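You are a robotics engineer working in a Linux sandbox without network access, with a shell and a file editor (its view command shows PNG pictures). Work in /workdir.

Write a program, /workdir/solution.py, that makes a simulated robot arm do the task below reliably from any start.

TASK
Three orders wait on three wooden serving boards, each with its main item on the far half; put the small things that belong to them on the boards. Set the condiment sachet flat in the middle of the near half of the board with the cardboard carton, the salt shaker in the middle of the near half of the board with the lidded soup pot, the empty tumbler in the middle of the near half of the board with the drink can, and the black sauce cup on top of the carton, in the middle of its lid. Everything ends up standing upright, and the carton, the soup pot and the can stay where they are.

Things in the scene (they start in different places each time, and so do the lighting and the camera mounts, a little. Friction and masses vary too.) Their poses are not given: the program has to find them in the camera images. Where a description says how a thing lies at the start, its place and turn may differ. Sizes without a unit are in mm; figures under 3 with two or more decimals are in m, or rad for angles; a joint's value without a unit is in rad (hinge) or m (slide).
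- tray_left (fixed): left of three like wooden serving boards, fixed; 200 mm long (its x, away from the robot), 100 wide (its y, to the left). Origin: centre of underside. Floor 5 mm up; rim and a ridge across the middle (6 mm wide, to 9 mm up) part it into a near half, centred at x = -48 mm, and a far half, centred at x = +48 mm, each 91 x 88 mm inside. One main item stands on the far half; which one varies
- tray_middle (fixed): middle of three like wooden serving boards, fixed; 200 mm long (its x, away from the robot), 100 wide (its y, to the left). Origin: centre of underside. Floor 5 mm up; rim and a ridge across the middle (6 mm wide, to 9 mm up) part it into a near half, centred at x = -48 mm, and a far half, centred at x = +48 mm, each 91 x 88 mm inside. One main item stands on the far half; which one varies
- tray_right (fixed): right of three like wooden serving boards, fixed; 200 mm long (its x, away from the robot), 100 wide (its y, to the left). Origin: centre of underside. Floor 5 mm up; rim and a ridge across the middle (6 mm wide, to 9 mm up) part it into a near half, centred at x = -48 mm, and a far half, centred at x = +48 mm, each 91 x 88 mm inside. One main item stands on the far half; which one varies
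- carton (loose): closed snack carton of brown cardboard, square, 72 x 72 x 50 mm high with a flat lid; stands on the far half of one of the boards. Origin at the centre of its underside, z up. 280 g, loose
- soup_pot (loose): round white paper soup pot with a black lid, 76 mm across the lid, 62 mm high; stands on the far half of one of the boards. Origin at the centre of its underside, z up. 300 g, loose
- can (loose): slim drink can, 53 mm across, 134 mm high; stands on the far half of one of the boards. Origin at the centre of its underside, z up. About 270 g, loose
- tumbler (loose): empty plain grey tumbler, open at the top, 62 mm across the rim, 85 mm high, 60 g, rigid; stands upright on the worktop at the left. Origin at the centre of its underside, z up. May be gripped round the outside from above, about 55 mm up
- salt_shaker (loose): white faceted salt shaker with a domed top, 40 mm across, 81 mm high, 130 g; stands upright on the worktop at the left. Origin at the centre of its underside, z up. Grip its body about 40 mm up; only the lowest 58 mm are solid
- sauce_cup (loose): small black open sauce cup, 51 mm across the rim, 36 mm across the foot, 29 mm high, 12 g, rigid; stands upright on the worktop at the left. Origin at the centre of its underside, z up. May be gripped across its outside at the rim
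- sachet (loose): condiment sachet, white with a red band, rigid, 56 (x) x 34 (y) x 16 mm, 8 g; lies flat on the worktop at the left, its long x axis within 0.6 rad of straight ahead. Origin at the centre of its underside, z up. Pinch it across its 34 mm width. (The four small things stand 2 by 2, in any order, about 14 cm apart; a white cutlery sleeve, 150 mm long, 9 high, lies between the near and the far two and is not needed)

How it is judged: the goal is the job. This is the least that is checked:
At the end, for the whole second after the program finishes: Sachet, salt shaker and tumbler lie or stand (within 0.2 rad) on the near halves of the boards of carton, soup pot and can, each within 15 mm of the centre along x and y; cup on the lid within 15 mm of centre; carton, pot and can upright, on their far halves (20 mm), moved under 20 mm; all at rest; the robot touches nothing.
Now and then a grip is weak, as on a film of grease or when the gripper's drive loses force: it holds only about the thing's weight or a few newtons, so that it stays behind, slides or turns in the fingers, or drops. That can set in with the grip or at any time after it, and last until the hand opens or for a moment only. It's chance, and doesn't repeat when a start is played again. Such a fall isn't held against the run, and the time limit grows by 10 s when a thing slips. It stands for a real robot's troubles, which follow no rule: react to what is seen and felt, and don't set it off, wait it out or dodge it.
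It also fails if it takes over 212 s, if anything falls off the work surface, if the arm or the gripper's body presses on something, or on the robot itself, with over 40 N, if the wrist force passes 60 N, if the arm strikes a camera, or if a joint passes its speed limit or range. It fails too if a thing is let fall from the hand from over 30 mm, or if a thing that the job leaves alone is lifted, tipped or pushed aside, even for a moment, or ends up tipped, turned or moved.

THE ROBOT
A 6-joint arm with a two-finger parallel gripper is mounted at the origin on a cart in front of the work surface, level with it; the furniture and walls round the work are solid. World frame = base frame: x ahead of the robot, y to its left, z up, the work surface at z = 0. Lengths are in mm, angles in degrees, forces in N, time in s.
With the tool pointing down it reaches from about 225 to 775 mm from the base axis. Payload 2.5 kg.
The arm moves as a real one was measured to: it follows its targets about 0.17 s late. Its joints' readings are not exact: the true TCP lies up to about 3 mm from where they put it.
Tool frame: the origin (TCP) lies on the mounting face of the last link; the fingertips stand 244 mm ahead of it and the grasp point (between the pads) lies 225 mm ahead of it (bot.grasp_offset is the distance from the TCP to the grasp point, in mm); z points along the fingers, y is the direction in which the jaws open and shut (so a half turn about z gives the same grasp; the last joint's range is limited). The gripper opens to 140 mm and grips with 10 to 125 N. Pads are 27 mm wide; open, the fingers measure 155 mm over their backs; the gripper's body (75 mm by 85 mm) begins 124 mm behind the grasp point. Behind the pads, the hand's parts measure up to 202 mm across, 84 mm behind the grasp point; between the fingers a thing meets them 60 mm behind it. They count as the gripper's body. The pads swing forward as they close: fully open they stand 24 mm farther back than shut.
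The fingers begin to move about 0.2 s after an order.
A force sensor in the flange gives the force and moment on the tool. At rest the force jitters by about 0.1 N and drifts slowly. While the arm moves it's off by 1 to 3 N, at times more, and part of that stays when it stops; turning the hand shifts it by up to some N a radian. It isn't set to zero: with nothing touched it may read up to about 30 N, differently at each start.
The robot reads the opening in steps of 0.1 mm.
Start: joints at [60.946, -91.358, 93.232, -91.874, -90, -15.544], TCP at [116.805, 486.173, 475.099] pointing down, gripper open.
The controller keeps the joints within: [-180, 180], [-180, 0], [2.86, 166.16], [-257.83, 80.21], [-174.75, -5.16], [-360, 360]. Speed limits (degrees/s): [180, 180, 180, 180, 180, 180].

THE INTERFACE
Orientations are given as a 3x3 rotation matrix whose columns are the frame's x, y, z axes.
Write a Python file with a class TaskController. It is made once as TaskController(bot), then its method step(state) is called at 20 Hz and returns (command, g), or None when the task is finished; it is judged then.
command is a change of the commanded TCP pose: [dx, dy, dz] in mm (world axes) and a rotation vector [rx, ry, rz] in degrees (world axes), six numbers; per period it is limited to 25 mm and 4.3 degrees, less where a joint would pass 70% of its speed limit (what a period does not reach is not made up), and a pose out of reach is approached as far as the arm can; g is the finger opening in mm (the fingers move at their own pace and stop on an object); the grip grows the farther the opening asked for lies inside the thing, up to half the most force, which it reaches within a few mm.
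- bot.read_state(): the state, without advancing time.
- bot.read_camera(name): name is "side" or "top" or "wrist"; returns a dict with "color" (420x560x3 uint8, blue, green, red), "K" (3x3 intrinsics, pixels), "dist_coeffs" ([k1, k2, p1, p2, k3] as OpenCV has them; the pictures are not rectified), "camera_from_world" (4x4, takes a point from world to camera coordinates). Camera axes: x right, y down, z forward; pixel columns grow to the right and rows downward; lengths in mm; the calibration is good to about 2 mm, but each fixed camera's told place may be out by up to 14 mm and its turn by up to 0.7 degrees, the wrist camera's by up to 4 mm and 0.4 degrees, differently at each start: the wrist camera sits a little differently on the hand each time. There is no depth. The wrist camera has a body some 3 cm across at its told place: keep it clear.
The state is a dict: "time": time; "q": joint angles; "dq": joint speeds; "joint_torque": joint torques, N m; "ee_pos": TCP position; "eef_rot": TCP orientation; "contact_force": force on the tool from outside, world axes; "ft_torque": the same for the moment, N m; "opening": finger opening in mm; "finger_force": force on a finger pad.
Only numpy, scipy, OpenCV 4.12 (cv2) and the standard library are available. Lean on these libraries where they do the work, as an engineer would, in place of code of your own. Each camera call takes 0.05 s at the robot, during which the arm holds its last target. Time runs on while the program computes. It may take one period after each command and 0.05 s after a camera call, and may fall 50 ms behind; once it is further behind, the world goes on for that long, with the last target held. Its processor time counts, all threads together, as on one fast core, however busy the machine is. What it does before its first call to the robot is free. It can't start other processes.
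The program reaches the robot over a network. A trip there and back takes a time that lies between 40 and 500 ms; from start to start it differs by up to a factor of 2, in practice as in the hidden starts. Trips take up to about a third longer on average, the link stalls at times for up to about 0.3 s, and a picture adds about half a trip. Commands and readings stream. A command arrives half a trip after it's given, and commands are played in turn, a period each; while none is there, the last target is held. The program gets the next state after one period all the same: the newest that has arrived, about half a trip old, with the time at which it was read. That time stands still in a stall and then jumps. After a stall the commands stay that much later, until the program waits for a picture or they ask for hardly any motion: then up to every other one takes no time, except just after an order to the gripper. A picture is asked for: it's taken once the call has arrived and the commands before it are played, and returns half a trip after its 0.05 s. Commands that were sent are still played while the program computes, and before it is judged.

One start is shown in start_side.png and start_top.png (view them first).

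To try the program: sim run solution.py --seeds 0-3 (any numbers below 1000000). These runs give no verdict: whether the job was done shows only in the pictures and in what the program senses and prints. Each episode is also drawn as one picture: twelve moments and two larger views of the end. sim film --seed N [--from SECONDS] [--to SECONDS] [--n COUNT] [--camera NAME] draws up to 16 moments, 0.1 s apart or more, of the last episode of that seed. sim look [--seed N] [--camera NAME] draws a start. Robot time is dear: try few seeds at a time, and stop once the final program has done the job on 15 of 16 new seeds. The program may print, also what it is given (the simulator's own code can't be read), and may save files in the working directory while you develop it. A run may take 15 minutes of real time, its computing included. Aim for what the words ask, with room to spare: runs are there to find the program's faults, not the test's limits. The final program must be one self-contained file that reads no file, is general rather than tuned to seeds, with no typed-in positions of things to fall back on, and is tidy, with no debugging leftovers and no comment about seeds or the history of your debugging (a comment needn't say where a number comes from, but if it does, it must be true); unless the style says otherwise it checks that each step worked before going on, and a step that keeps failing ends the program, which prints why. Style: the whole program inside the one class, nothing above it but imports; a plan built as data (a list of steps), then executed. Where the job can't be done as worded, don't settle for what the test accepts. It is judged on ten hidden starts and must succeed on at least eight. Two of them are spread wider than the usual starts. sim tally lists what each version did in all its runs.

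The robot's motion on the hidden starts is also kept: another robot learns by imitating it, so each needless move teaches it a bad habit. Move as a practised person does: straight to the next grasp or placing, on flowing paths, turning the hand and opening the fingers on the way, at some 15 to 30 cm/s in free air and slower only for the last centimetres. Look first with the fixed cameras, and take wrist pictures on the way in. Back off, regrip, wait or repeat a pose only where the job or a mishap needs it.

View /workdir/start_side.png

View /workdir/start_top.png

```bash
cd /workdir; ls -la; sim --help; sim run --help; sim look --help; sim film --help; nproc; python3 -V
```

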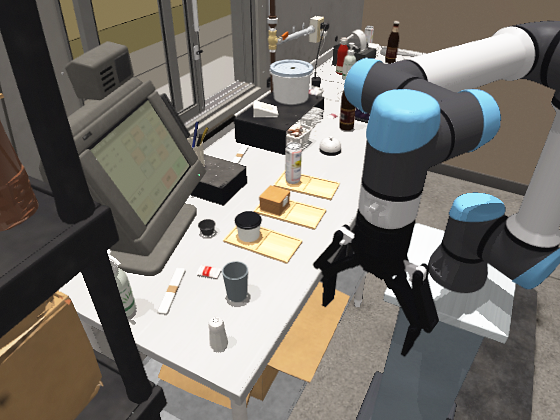

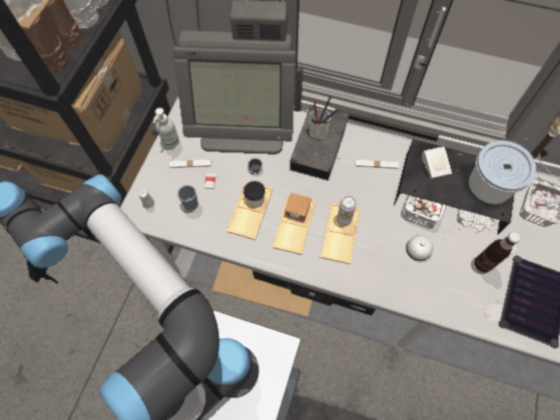

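```text
total 668
drwxr-xr-x  3 agent agent   4096 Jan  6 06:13 .
drwxr-xr-x 23 root  root    4096 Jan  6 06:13 ..
drwxr-xr-x  2 agent agent   4096 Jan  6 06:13 pics
-rw-r--r--  1 agent agent 350332 Jan  1  1970 start_side.png
-rw-r--r--  1 agent agent 316945 Jan  1  1970 start_top.png
usage: sim [-h] {run,look,film,tally} ...

positional arguments:
  {run,look,film,tally}

options:
  -h, --help            show this help message and exit
usage: sim run [-h] [--seeds SEEDS] [--film] program

positional arguments:
  program

options:
  -h, --help     show this help message and exit
  --seeds SEEDS
  --film
usage: sim look [-h] [--seed SEED] [--camera CAMERA]

options:
  -h, --help       show this help message and exit
  --seed SEED
  --camera CAMERA
usage: sim film [-h] [--seed SEED] [--from START] [--to STOP] [--n N]
                [--camera CAMERA]

options:
  -h, --help       show this help message and exit
  --seed SEED
  --from START
  --to STOP
  --n N
  --camera CAMERA
4
Python 3.13.15
```

```bash
cd /workdir; for s in 0 1 2 3; do sim look --seed $s; done; sim look --seed 0 --camera wrist; ls -la pics; sim tally; python3 -c "import cv2,scipy,numpy;print(cv2.__version__,scipy.__version__,numpy.__version__)"; pip list 2>/dev/null
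```

```text
picture: /workdir/pics/look_1.png
picture: /workdir/pics/look_2.png
picture: /workdir/pics/look_3.png
picture: /workdir/pics/look_4.png
picture: /workdir/pics/look_5.png
total 1684
drwxr-xr-x 2 agent agent   4096 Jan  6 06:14 .
drwxr-xr-x 3 agent agent   4096 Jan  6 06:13 ..
-rw-r--r-- 1 agent agent 351983 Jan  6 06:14 look_1.png
-rw-r--r-- 1 agent agent 350748 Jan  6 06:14 look_2.png
-rw-r--r-- 1 agent agent 359522 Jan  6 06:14 look_3.png
-rw-r--r-- 1 agent agent 350589 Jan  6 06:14 look_4.png
-rw-r--r-- 1 agent agent 297173 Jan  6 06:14 look_5.png
no runs yet
4.12.0 1.16.1 2.3.5
```

```bash
cd /workdir; mkdir -p data; cat > probe0.py <<'E'
import numpy as np, pickle, time, os
class TaskController:
    def __init__(s, bot):
        s.bot=bot
    def step(s, st):
        d={n:s.bot.read_camera(n) for n in ("top","side","wrist")}
        d['state']=s.bot.read_state()
        k=len(os.listdir('/workdir/data'))
        pickle.dump(d,open('/workdir/data/s_%d.pkl'%time.time_ns(),'wb'))
        np.set_printoptions(precision=3,suppress=True)
        if k==0:
          print(st, s.bot.grasp_offset, [a for a in dir(s.bot) if a[0]!='_'])
          for n in ("top","side","wrist"):
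            print(n,d[n]['K'],d[n]['dist_coeffs'],np.linalg.inv(d[n]['camera_from_world']))
        return None
E
time sim run probe0.py --seeds 0-0; ls data pics
```

View /workdir/pics/look_5.png

View /workdir/pics/look_2.png

```text
seed 0: ran (2.52 s)
  peaks (forces smoothed over 0.04 s; joint_speed as a share of its limit): {'wrist_N': 0.02, 'joint_speed': 0.0}
  printed:
    {'time': 0.0, 'q': array([ 60.945, -91.358,  93.232, -91.874, -90.   , -15.545]), 'dq': array([ 0.093, -0.064, -0.174, -0.11 , -0.141, -0.012]), 'joint_torque': array([  0.045, -22.394, -23.696,  -2.695,  -0.018,   0.022]), 'ee_pos': array([116.808, 486.171, 475.093]), 'eef_rot': array([[ 0.234,  0.972, -0.   ],
           [ 0.972, -0.234, -0.   ],
           [-0.   ,  0.   , -1.   ]]), 'contact_force': array([ 2.943,  5.383, -8.999]), 'ft_torque': array([ 0.142, -0.176, -0.058]), 'finger_force': 0.0, 'opening': 140.007} 225.1 ['IKError', 'grasp_offset', 'read_camera', 'read_state']
    top [[486.437   0.    281.047]
     [  0.    486.437 207.395]
     [  0.      0.      1.   ]] [0.015 0.    0.    0.    0.   ] [[   0.302   -0.865    0.401 -112.888]
     [  -0.953   -0.274    0.126 -176.2  ]
     [   0.001   -0.42    -0.907 1488.724]
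     [   0.       0.       0.       1.   ]]
    side [[446.384   0.    286.984]
     [  0.    446.384 205.38 ]
     [  0.      0.      1.   ]] [-0.086  0.     0.     0.     0.   ] [[ -0.888  -0.26    0.379  -4.708]
     [ -0.46    0.517  -0.722 963.347]
     [ -0.009  -0.815  -0.579 797.681]
     [  0.      0.      0.      1.   ]]
    wrist [[350.22    0.    278.827]
     [  0.    350.22  212.466]
     [  0.      0.      1.   ]] [-0.07  0.    0.    0.    0.  ] [[  0.972  -0.227  -0.06  139.203]
     [ -0.235  -0.941  -0.243 567.549]
     [ -0.001   0.251  -0.968 456.129]
     [  0.      0.      0.      1.   ]]
1 run
data:
s_1799216122293201202.pkl

pics:
look_1.png
look_2.png
look_3.png
look_4.png
look_5.png

real	0m19.157s
user	0m0.035s
sys	0m0.004s
```

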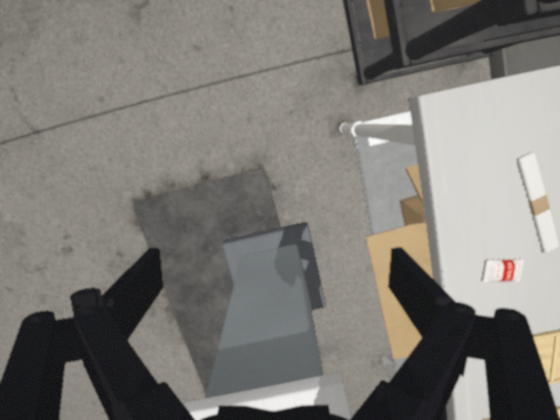

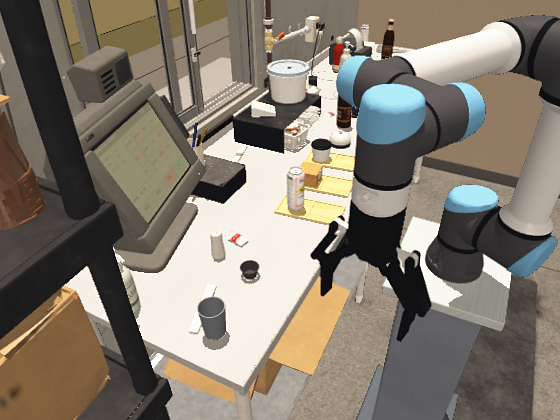

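```bash
cd /workdir; time sim run probe0.py --seeds 1-11 | tail -5; ls data; cat > view.py <<'E'
import pickle,glob,cv2,numpy as np
fs=sorted(glob.glob('data/s_*.pkl'))
D=[pickle.load(open(f,'rb')) for f in fs]
def ortho(c,z=0,x0=250,x1=900,y0=-450,y1=700,s=1.0):
    xs=np.arange(x1,x0,-1/s);ys=np.arange(y1,y0,-1/s)
    X,Y=np.meshgrid(xs,ys,indexing='ij');P=np.stack([X,Y,X*0+z],-1).reshape(-1,3)
    T=c['camera_from_world'];Pc=P@T[:3,:3].T+T[:3,3]
    uv=cv2.projectPoints(Pc,np.zeros(3),np.zeros(3),c['K'],np.array(c['dist_coeffs']))[0].reshape(len(xs),len(ys),2).astype(np.float32)
    return cv2.remap(c['color'],uv[...,0],uv[...,1],cv2.INTER_CUBIC)
if __name__=='__main__':
  for n in('top','side'):
    ims=[ortho(d[n],s=.55) for d in D]
    cv2.imwrite('pics/o_%s.png'%n,np.vstack([np.hstack(ims[i:i+3]) for i in range(0,12,3)]))
  for d in D:
    print([np.round(np.linalg.inv(d[n]['camera_from_world'])[:3,3]) for n in ('top','side','wrist')],[round(d[n]['K'][0,0]) for n in ('top','side','wrist')])
E
python3 view.py
```

View /workdir/pics/o_top.png

View /workdir/pics/o_side.png

```text
seed 10: ran (2.7 s)
  peaks (forces smoothed over 0.04 s; joint_speed as a share of its limit): {'wrist_N': 0.02, 'joint_speed': 0.0}
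seed 11: ran (2.73 s)
  peaks (forces smoothed over 0.04 s; joint_speed as a share of its limit): {'wrist_N': 0.02, 'joint_speed': 0.0}
11 run
s_1799216122293201202.pkl
s_1799216173721172856.pkl
s_1799216174618802793.pkl
s_1799216175508934731.pkl
s_1799216177343919767.pkl
s_1799216185108429866.pkl
s_1799216187119656862.pkl
s_1799216190047263873.pkl
s_1799216191840139798.pkl
s_1799216194595439646.pkl
s_1799216195400905750.pkl
s_1799216197605481938.pkl
[array([-113., -176., 1489.]), array([ -5., 963., 798.]), array([139., 568., 456.])] [486, 446, 350]
[array([-115., -195., 1509.]), array([ -5., 968., 816.]), array([139., 568., 456.])] [486, 446, 350]
[array([-123., -184., 1478.]), array([ 13., 968., 822.]), array([139., 568., 456.])] [486, 446, 350]
[array([-130., -195., 1516.]), array([ 20., 967., 818.]), array([139., 568., 456.])] [486, 446, 350]
[array([-119., -187., 1471.]), array([  2., 966., 823.]), array([139., 568., 456.])] [486, 446, 350]
[array([-142., -188., 1503.]), array([ 20., 957., 812.]), array([139., 568., 456.])] [486, 446, 350]
[array([-138., -205., 1510.]), array([ -5., 966., 828.]), array([139., 568., 456.])] [486, 446, 350]
[array([-124., -179., 1477.]), array([ -5., 949., 797.]), array([139., 568., 456.])] [486, 446, 350]
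[array([-144., -185., 1503.]), array([ 22., 967., 820.]), array([139., 568., 456.])] [486, 446, 350]
[array([-140., -188., 1506.]), array([ 13., 946., 802.]), array([139., 568., 456.])] [486, 446, 350]
[array([-129., -197., 1510.]), array([  9., 990., 803.]), array([139., 568., 456.])] [486, 446, 350]
[array([-146., -190., 1479.]), array([  3., 960., 811.]), array([139., 568., 456.])] [486, 446, 350]

real	0m57.459s
user	0m0.049s
sys	0m0.248s
```

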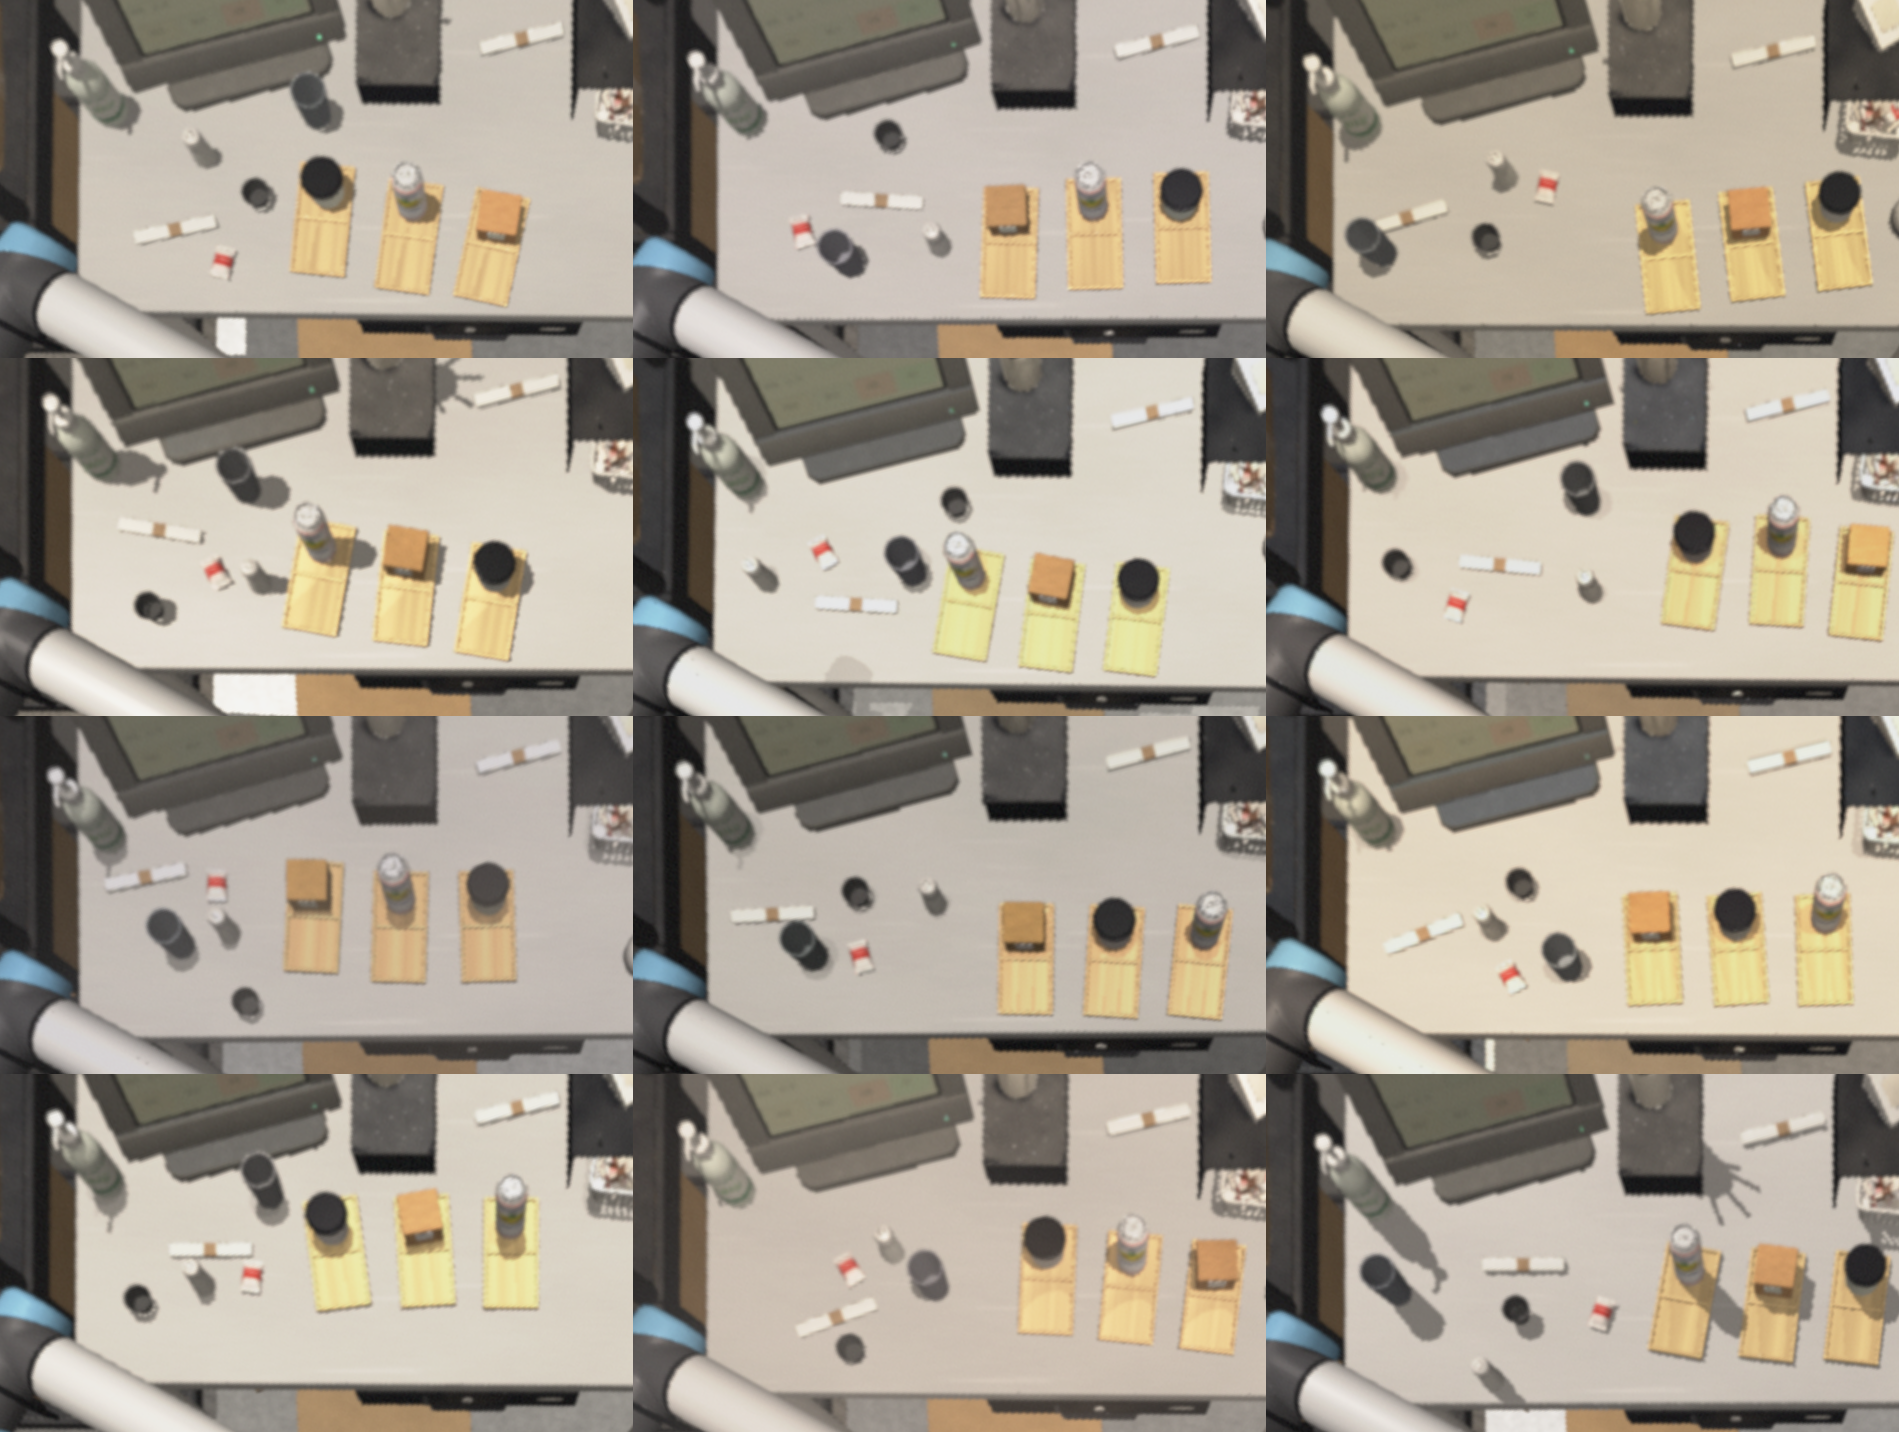

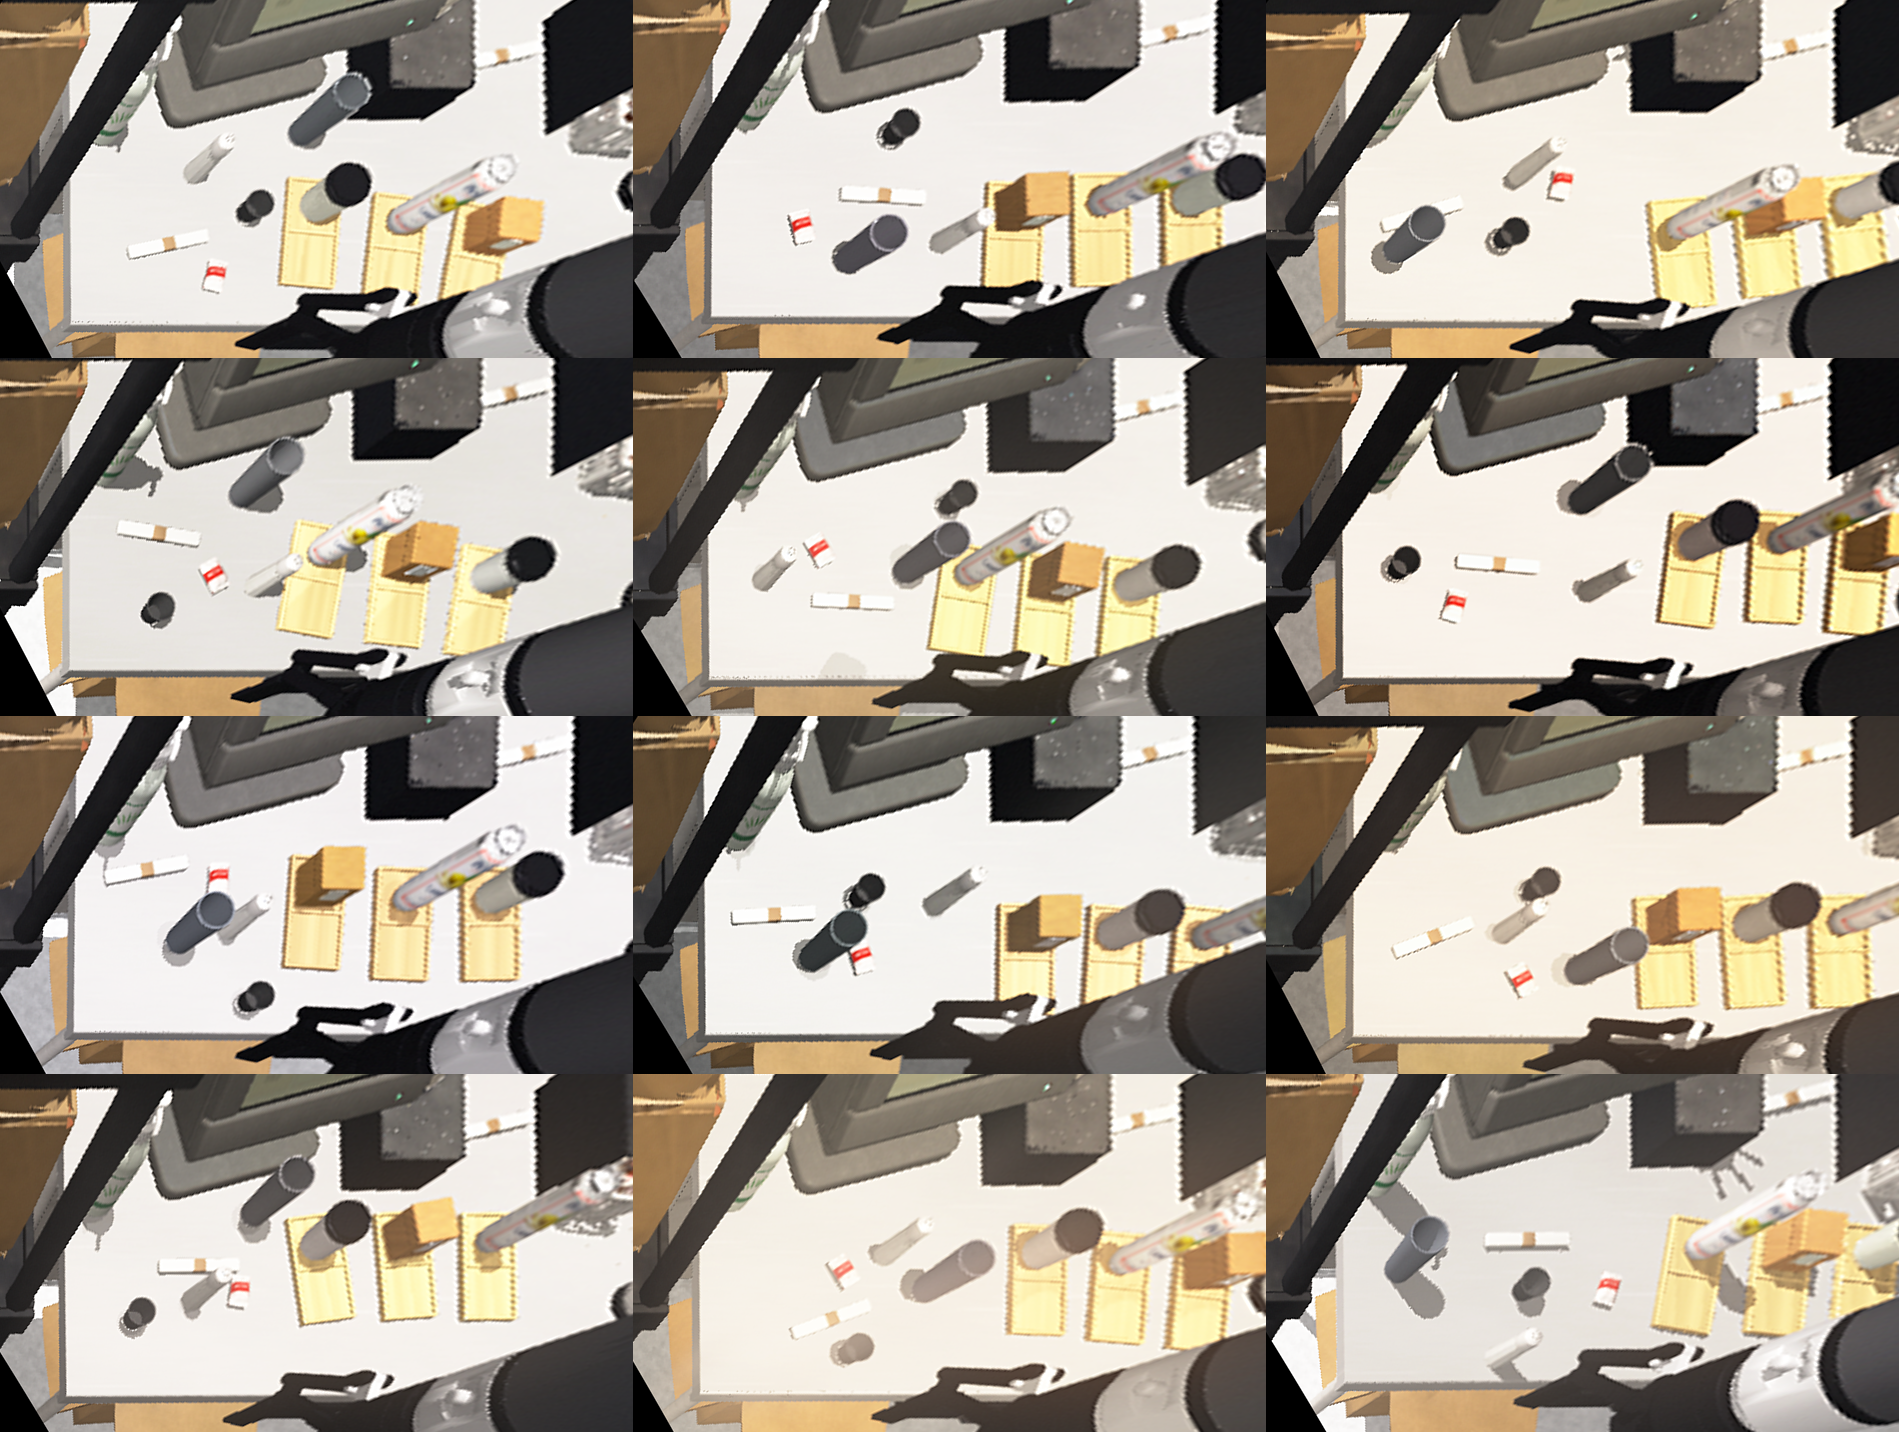

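```bash
cd /workdir; cat > probe1.py <<'E'
import numpy as np, pickle, time
from scipy.spatial.transform import Rotation as Ro
def RR(y):
    y=np.radians(y);return np.array([[np.cos(y),np.sin(y),0],[np.sin(y),-np.cos(y),0],[0,0,-1]])
class TaskController:
    def __init__(s, bot):
        s.bot=bot; s.gen=s.run(); s.log=[]; s.pics=[]; s.g=140
    def step(s, st):
        s.st=st
        r=next(s.gen,None)
        s.log.append((st,s.p.copy(),s.g))
        if r is None: pickle.dump((s.log,s.pics),open('/workdir/data/w_%d.pkl'%time.time_ns(),'wb'))
        return r
    def mv(s,p,y,T):
        p0=s.p.copy();y0=s.y;n=int(T*20)
        for i in range(1,n+1):
            u=i/n;u=u*u*(3-2*u)
            pn=p0+(np.array(p)-p0)*u;yn=y0+(y-y0)*u
            c=np.r_[pn-s.p,0,0,yn-s.y];s.p=pn;s.y=yn
            yield c,s.g
    def w(s,n):
        for i in range(n): yield np.zeros(6),s.g
    def pic(s,n='wrist'):
        s.pics.append((n,s.bot.read_camera(n),s.p.copy(),s.g,s.st))
    def run(s):
        s.p=s.st['ee_pos'].copy();R=s.st['eef_rot'];s.y=np.degrees(np.arctan2(R[1,0],R[0,0]))
        s.pic('top');s.pic('side')
        s.g=90
        yield from s.mv([500,330,450],180,2.2); s.pic()
        yield from s.w(6); s.pic()
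        s.g=60
        yield from s.mv([560,250,400],180,1.0); s.pic()
        s.g=40
        yield from s.mv([480,20,410],180,1.4); s.pic(); s.pic('side')
        s.g=0
        yield from s.mv([480,-200,410],180,1.4); s.pic()
        yield from s.w(10)
E
sim run probe1.py --seeds 0-3; cat > v1.py <<'E'
import pickle,glob,cv2,numpy as np
np.set_printoptions(precision=2,suppress=True,linewidth=200)
fs=sorted(glob.glob('data/w_*.pkl'))
rows=[]
for f in fs:
    log,pics=pickle.load(open(f,'rb'))
    w=[p for p in pics if p[0]=='wrist']
    rows.append(np.hstack([w[i][1]['color'] for i in (0,2,3,4)]))
    for p in w: print(np.linalg.inv(p[1]['camera_from_world'])[:3,3],p[2],p[4]['time'])
cv2.imwrite('pics/w.png',np.vstack(rows))
for st,p,g in log[::2]: print(round(st['time'],2),st['ee_pos'],p,g,round(st['opening'],1),st['contact_force'],st['finger_force'])
E
python3 v1.py
```

View /workdir/pics/w.png

```text
seed 0: ran (11.51 s)
  peaks (forces smoothed over 0.04 s; joint_speed as a share of its limit): {'wrist_N': 0.79, 'joint_speed': 0.54}
seed 1: ran (11.02 s)
  peaks (forces smoothed over 0.04 s; joint_speed as a share of its limit): {'wrist_N': 0.79, 'joint_speed': 0.54}
seed 2: ran (12.96 s)
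  peaks (forces smoothed over 0.04 s; joint_speed as a share of its limit): {'wrist_N': 0.79, 'joint_speed': 0.54}
seed 3: ran (11.42 s)
  peaks (forces smoothed over 0.04 s; joint_speed as a share of its limit): {'wrist_N': 0.77, 'joint_speed': 0.54}
seed 0 drawn, picture: /workdir/pics/film_16_0.png
seed 1 drawn, picture: /workdir/pics/film_16_1.png
seed 2 drawn, picture: /workdir/pics/film_16_2.png
seed 3 drawn, picture: /workdir/pics/film_16_3.png
4 run
[408.13 339.15 431.49] [500. 330. 450.] 2.875
[415.64 332.77 431.03] [500. 330. 450.] 3.575
[470.56 259.74 385.3 ] [560. 250. 400.] 4.9667
[399.56  33.36 390.64] [480.  20. 410.] 6.7833
[ 395.81 -186.83  391.01] [ 480. -200.  410.] 8.9833
[408.13 339.15 431.49] [500. 330. 450.] 2.9
[415.64 332.77 431.03] [500. 330. 450.] 3.6167
[470.55 259.74 385.3 ] [560. 250. 400.] 5.025
[399.61  33.49 390.65] [480.  20. 410.] 6.825
[ 395.8  -186.82  391.01] [ 480. -200.  410.] 9.0583
[408.13 339.15 431.49] [500. 330. 450.] 2.8
[415.64 332.78 431.03] [500. 330. 450.] 3.45
[470.56 259.74 385.3 ] [560. 250. 400.] 4.8083
[399.62  33.49 390.64] [480.  20. 410.] 6.55
[ 395.81 -186.82  391.01] [ 480. -200.  410.] 8.6667
[408.13 339.15 431.49] [500. 330. 450.] 3.1667
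[415.65 332.78 431.03] [500. 330. 450.] 4.0583
[470.7  259.54 385.18] [560. 250. 400.] 5.65
[399.62  33.5  390.64] [480.  20. 410.] 7.65
[ 395.81 -186.82  391.01] [ 480. -200.  410.] 10.2
0.0 [116.8  486.17 475.1 ] [117.39 485.94 475.06] 90 140.0 [-0.22 -1.87 -7.77] 0.0
1.07 [116.81 486.18 475.1 ] [121.9  484.09 474.76] 90 140.0 [-0.13 -2.03 -7.63] 0.0
1.16 [116.8  486.18 475.1 ] [130.52 480.58 474.2 ] 90 140.0 [-0.21 -1.93 -7.72] 0.0
1.27 [116.81 486.17 475.1 ] [142.81 475.57 473.4 ] 90 140.0 [-0.23 -1.89 -7.51] 0.0
1.38 [116.81 486.17 475.1 ] [158.34 469.24 472.38] 90 140.0 [-0.03 -1.96 -7.8 ] 0.0
1.48 [117.26 485.98 475.07] [176.68 461.77 471.18] 90 140.0 [-0.38 -1.88 -8.39] 0.0
1.57 [119.85 484.93 474.92] [197.39 453.33 469.82] 90 130.1 [-1.03 -1.17 -7.88] 0.0
1.68 [125.9  482.49 474.52] [220.04 444.1  468.34] 90 105.2 [-0.85 -1.58 -8.28] 0.0
1.77 [135.62 478.59 473.88] [244.21 434.25 466.75] 90 90.1 [-0.89 -1.99 -8.08] 0.0
1.88 [148.81 473.32 473.03] [269.45 423.96 465.1 ] 90 89.9 [-0.81 -2.27 -6.8 ] 0.0
1.98 [165.07 466.8  471.97] [295.35 413.41 463.4 ] 90 89.9 [-1.71 -0.6  -9.02] 0.0
2.08 [184.   459.2  470.74] [321.46 402.77 461.69] 90 89.9 [ 0.2  -1.5  -9.01] 0.0
2.17 [205.16 450.69 469.35] [347.35 392.21 460.  ] 90 89.9 [-0.33  0.14 -7.97] 0.0
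2.27 [226.15 442.23 467.99] [372.59 381.92 458.34] 90 89.9 [ 0.81 -1.51 -8.19] 0.0
2.38 [252.46 431.62 466.25] [396.76 372.08 456.76] 90 89.9 [-1.63 -0.81 -7.81] 0.0
2.48 [277.73 421.37 464.63] [419.41 362.84 455.28] 90 89.9 [-1.57 -1.38 -8.18] 0.0
2.58 [303.51 410.9  462.95] [440.13 354.4  453.92] 90 89.9 [-0.56 -0.41 -6.01] 0.0
2.68 [331.52 399.49 461.14] [458.46 346.93 452.72] 90 89.9 [-1.79 -0.75 -8.29] 0.0
2.77 [354.88 389.95 459.62] [473.99 340.6  451.7 ] 90 89.9 [ 0.01  1.31 -9.35] 0.0
2.88 [378.68 380.16 458.05] [486.28 335.59 450.9 ] 90 89.9 [-1.46  0.34 -8.31] 0.0
2.98 [401.64 370.74 456.58] [494.9  332.08 450.33] 90 89.9 [-0.26 -0.97 -7.41] 0.0
3.07 [421.69 362.5  455.25] [499.42 330.24 450.04] 90 89.9 [-1.34  0.09 -7.82] 0.0
3.17 [441.81 354.2  453.91] [500. 330. 450.] 90 89.9 [-0.07 -0.22 -7.54] 0.0
3.86 [499.77 330.09 449.98] [500. 330. 450.] 90 89.9 [-1.43 -0.06 -7.26] 0.0
3.96 [499.93 330.03 449.99] [500. 330. 450.] 90 89.9 [-1.48  0.11 -7.51] 0.0
4.06 [499.98 330.01 449.99] [500.44 329.42 449.64] 60 89.9 [-1.32  0.1  -7.49] 0.0
4.76 [500. 330. 450.] [503.64 325.14 446.96] 60 89.9 [-1.4   0.   -7.45] 0.0
4.85 [500. 330. 450.] [509.38 317.5  442.19] 60 89.9 [-1.28  0.09 -7.5 ] 0.0
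4.96 [500. 330. 450.] [516.9  307.46 435.91] 60 89.9 [-1.47  0.14 -7.62] 0.0
5.06 [500. 330. 450.] [525.51 295.98 428.74] 60 89.9 [-1.45  0.29 -7.38] 0.0
5.16 [500.33 329.57 449.75] [534.49 284.02 421.26] 60 89.9 [-1.86  0.22 -7.13] 0.0
5.25 [501.92 327.45 448.47] [543.1  272.54 414.09] 60 82.2 [-1.38  0.81 -7.31] 0.0
5.36 [506.24 321.74 444.85] [550.62 262.5  407.81] 60 60.3 [-1.85  0.96 -7.73] 0.0
5.44 [511.26 315.13 440.72] [556.36 254.86 403.04] 60 60.0 [-2.07  0.96 -7.19] 0.0
5.56 [520.09 303.49 433.4 ] [559.57 250.58 400.36] 60 60.0 [-2.71  1.29 -7.08] 0.0
5.65 [527.86 293.18 426.93] [559.7  249.14 400.04] 40 60.0 [-1.56  0.75 -8.18] 0.0
6.35 [559.87 250.18 400.1 ] [557.44 242.64 400.32] 40 60.0 [-0.94  0.2  -7.72] 0.0
6.44 [559.96 250.06 400.03] [553.26 230.62 400.84] 40 60.0 [-0.97  0.01 -7.64] 0.0
6.54 [559.99 250.02 400.  ] [547.5  214.06 401.56] 40 60.0 [-0.87 -0.13 -7.77] 0.0
6.66 [559.99 249.99 400.  ] [540.52 193.99 402.44] 40 60.0 [-1.05 -0.15 -7.77] 0.0
6.75 [559.72 249.23 400.01] [532.66 171.4  403.42] 40 60.0 [-0.24  0.73 -7.89] 0.0
6.84 [558.47 245.64 400.11] [524.28 147.3  404.47] 40 52.1 [-0.15  0.69 -7.55] 0.0
6.95 [555.67 237.41 400.51] [515.72 122.7  405.53] 40 40.0 [-0.6   1.08 -7.61] 0.0
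7.05 [551.42 224.85 401.09] [507.34  98.6  406.58] 40 40.0 [-0.84  1.55 -7.86] 0.0
7.15 [545.67 207.9  401.89] [499.48  76.01 407.56] 40 40.0 [ 0.68  0.65 -6.93] 0.0
7.24 [539.38 189.38 402.77] [492.5   55.94 408.44] 40 40.0 [-0.56 -0.13 -7.07] 0.0
7.34 [531.7  166.91 403.81] [486.74  39.38 409.16] 40 40.0 [-2.6   0.83 -8.04] 0.0
7.44 [523.51 143.1  404.87] [482.56  27.36 409.68] 40 40.0 [-1.07 -0.82 -7.49] 0.0
7.55 [514.46 116.97 406.01] [480.3   20.86 409.96] 40 40.0 [-0.39 -0.08 -7.25] 0.0
7.65 [506.3   93.62 407.01] [480.    19.18 410.  ] 0 40.0 [-1.23 -0.75 -7.54] 0.0
8.9 [480.  20. 410.] [480.    12.96 410.  ] 0 40.0 [-0.93  0.25 -8.13] 0.0
8.99 [480.    20.01 410.  ] [480.     1.46 410.  ] 0 40.0 [-1.14  0.27 -7.82] 0.0
9.12 [480.    20.   409.99] [480.   -14.38 410.  ] 0 40.0 [-1.    0.27 -7.64] 0.0
9.21 [480.  20. 410.] [480.   -33.58 410.  ] 0 40.0 [-0.98  0.15 -7.86] 0.0
9.31 [480.   19.4 410. ] [480.   -55.18 410.  ] 0 40.0 [-0.8   0.6  -7.85] 0.0
9.4 [480.01  16.29 410.01] [480.   -78.23 410.  ] 0 34.0 [-1.12  1.16 -7.47] 0.0
9.51 [480.05   7.71 410.02] [ 480.   -101.77  410.  ] 0 7.2 [-1.66 -0.29 -8.33] 0.0
9.6 [480.13  -3.73 410.03] [ 480.   -124.82  410.  ] 0 0.0 [-0.58 -0.49 -8.43] 0.0
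9.71 [480.25 -21.49 410.03] [ 480.   -146.42  410.  ] 0 0.0 [ 0.29 -0.7  -7.79] 0.0
9.81 [480.36 -41.06 410.03] [ 480.   -165.62  410.  ] 0 0.0 [-0.85 -0.32 -8.95] 0.0
9.91 [480.49 -62.74 409.97] [ 480.   -181.46  410.  ] 0 0.0 [-0.93 -0.75 -7.86] 0.0
10.01 [480.52 -85.56 410.02] [ 480.   -192.96  410.  ] 0 0.0 [-2.2   1.14 -6.37] 0.0
10.11 [ 480.53 -108.57  410.04] [ 480.   -199.18  410.  ] 0 0.0 [-0.79 -0.79 -7.96] 0.0
10.2 [ 480.51 -129.02  410.04] [ 480. -200.  410.] 0 0.0 [-1.86 -1.1  -7.72] 0.0
10.89 [ 480.   -199.72  409.97] [ 480. -200.  410.] 0 0.0 [-1.01 -0.01 -7.59] 0.0
10.99 [ 480.   -199.91  409.99] [ 480. -200.  410.] 0 0.0 [-0.64 -0.06 -7.93] 0.0
11.08 [ 480.   -199.97  409.99] [ 480. -200.  410.] 0 0.0 [-0.93 -0.1  -7.82] 0.0
11.19 [ 480.   -199.99  409.99] [ 480. -200.  410.] 0 0.0 [-0.88 -0.09 -7.85] 0.0
11.29 [ 480. -200.  410.] [ 480. -200.  410.] 0 0.0 [-0.95  0.02 -7.77] 0.0
```

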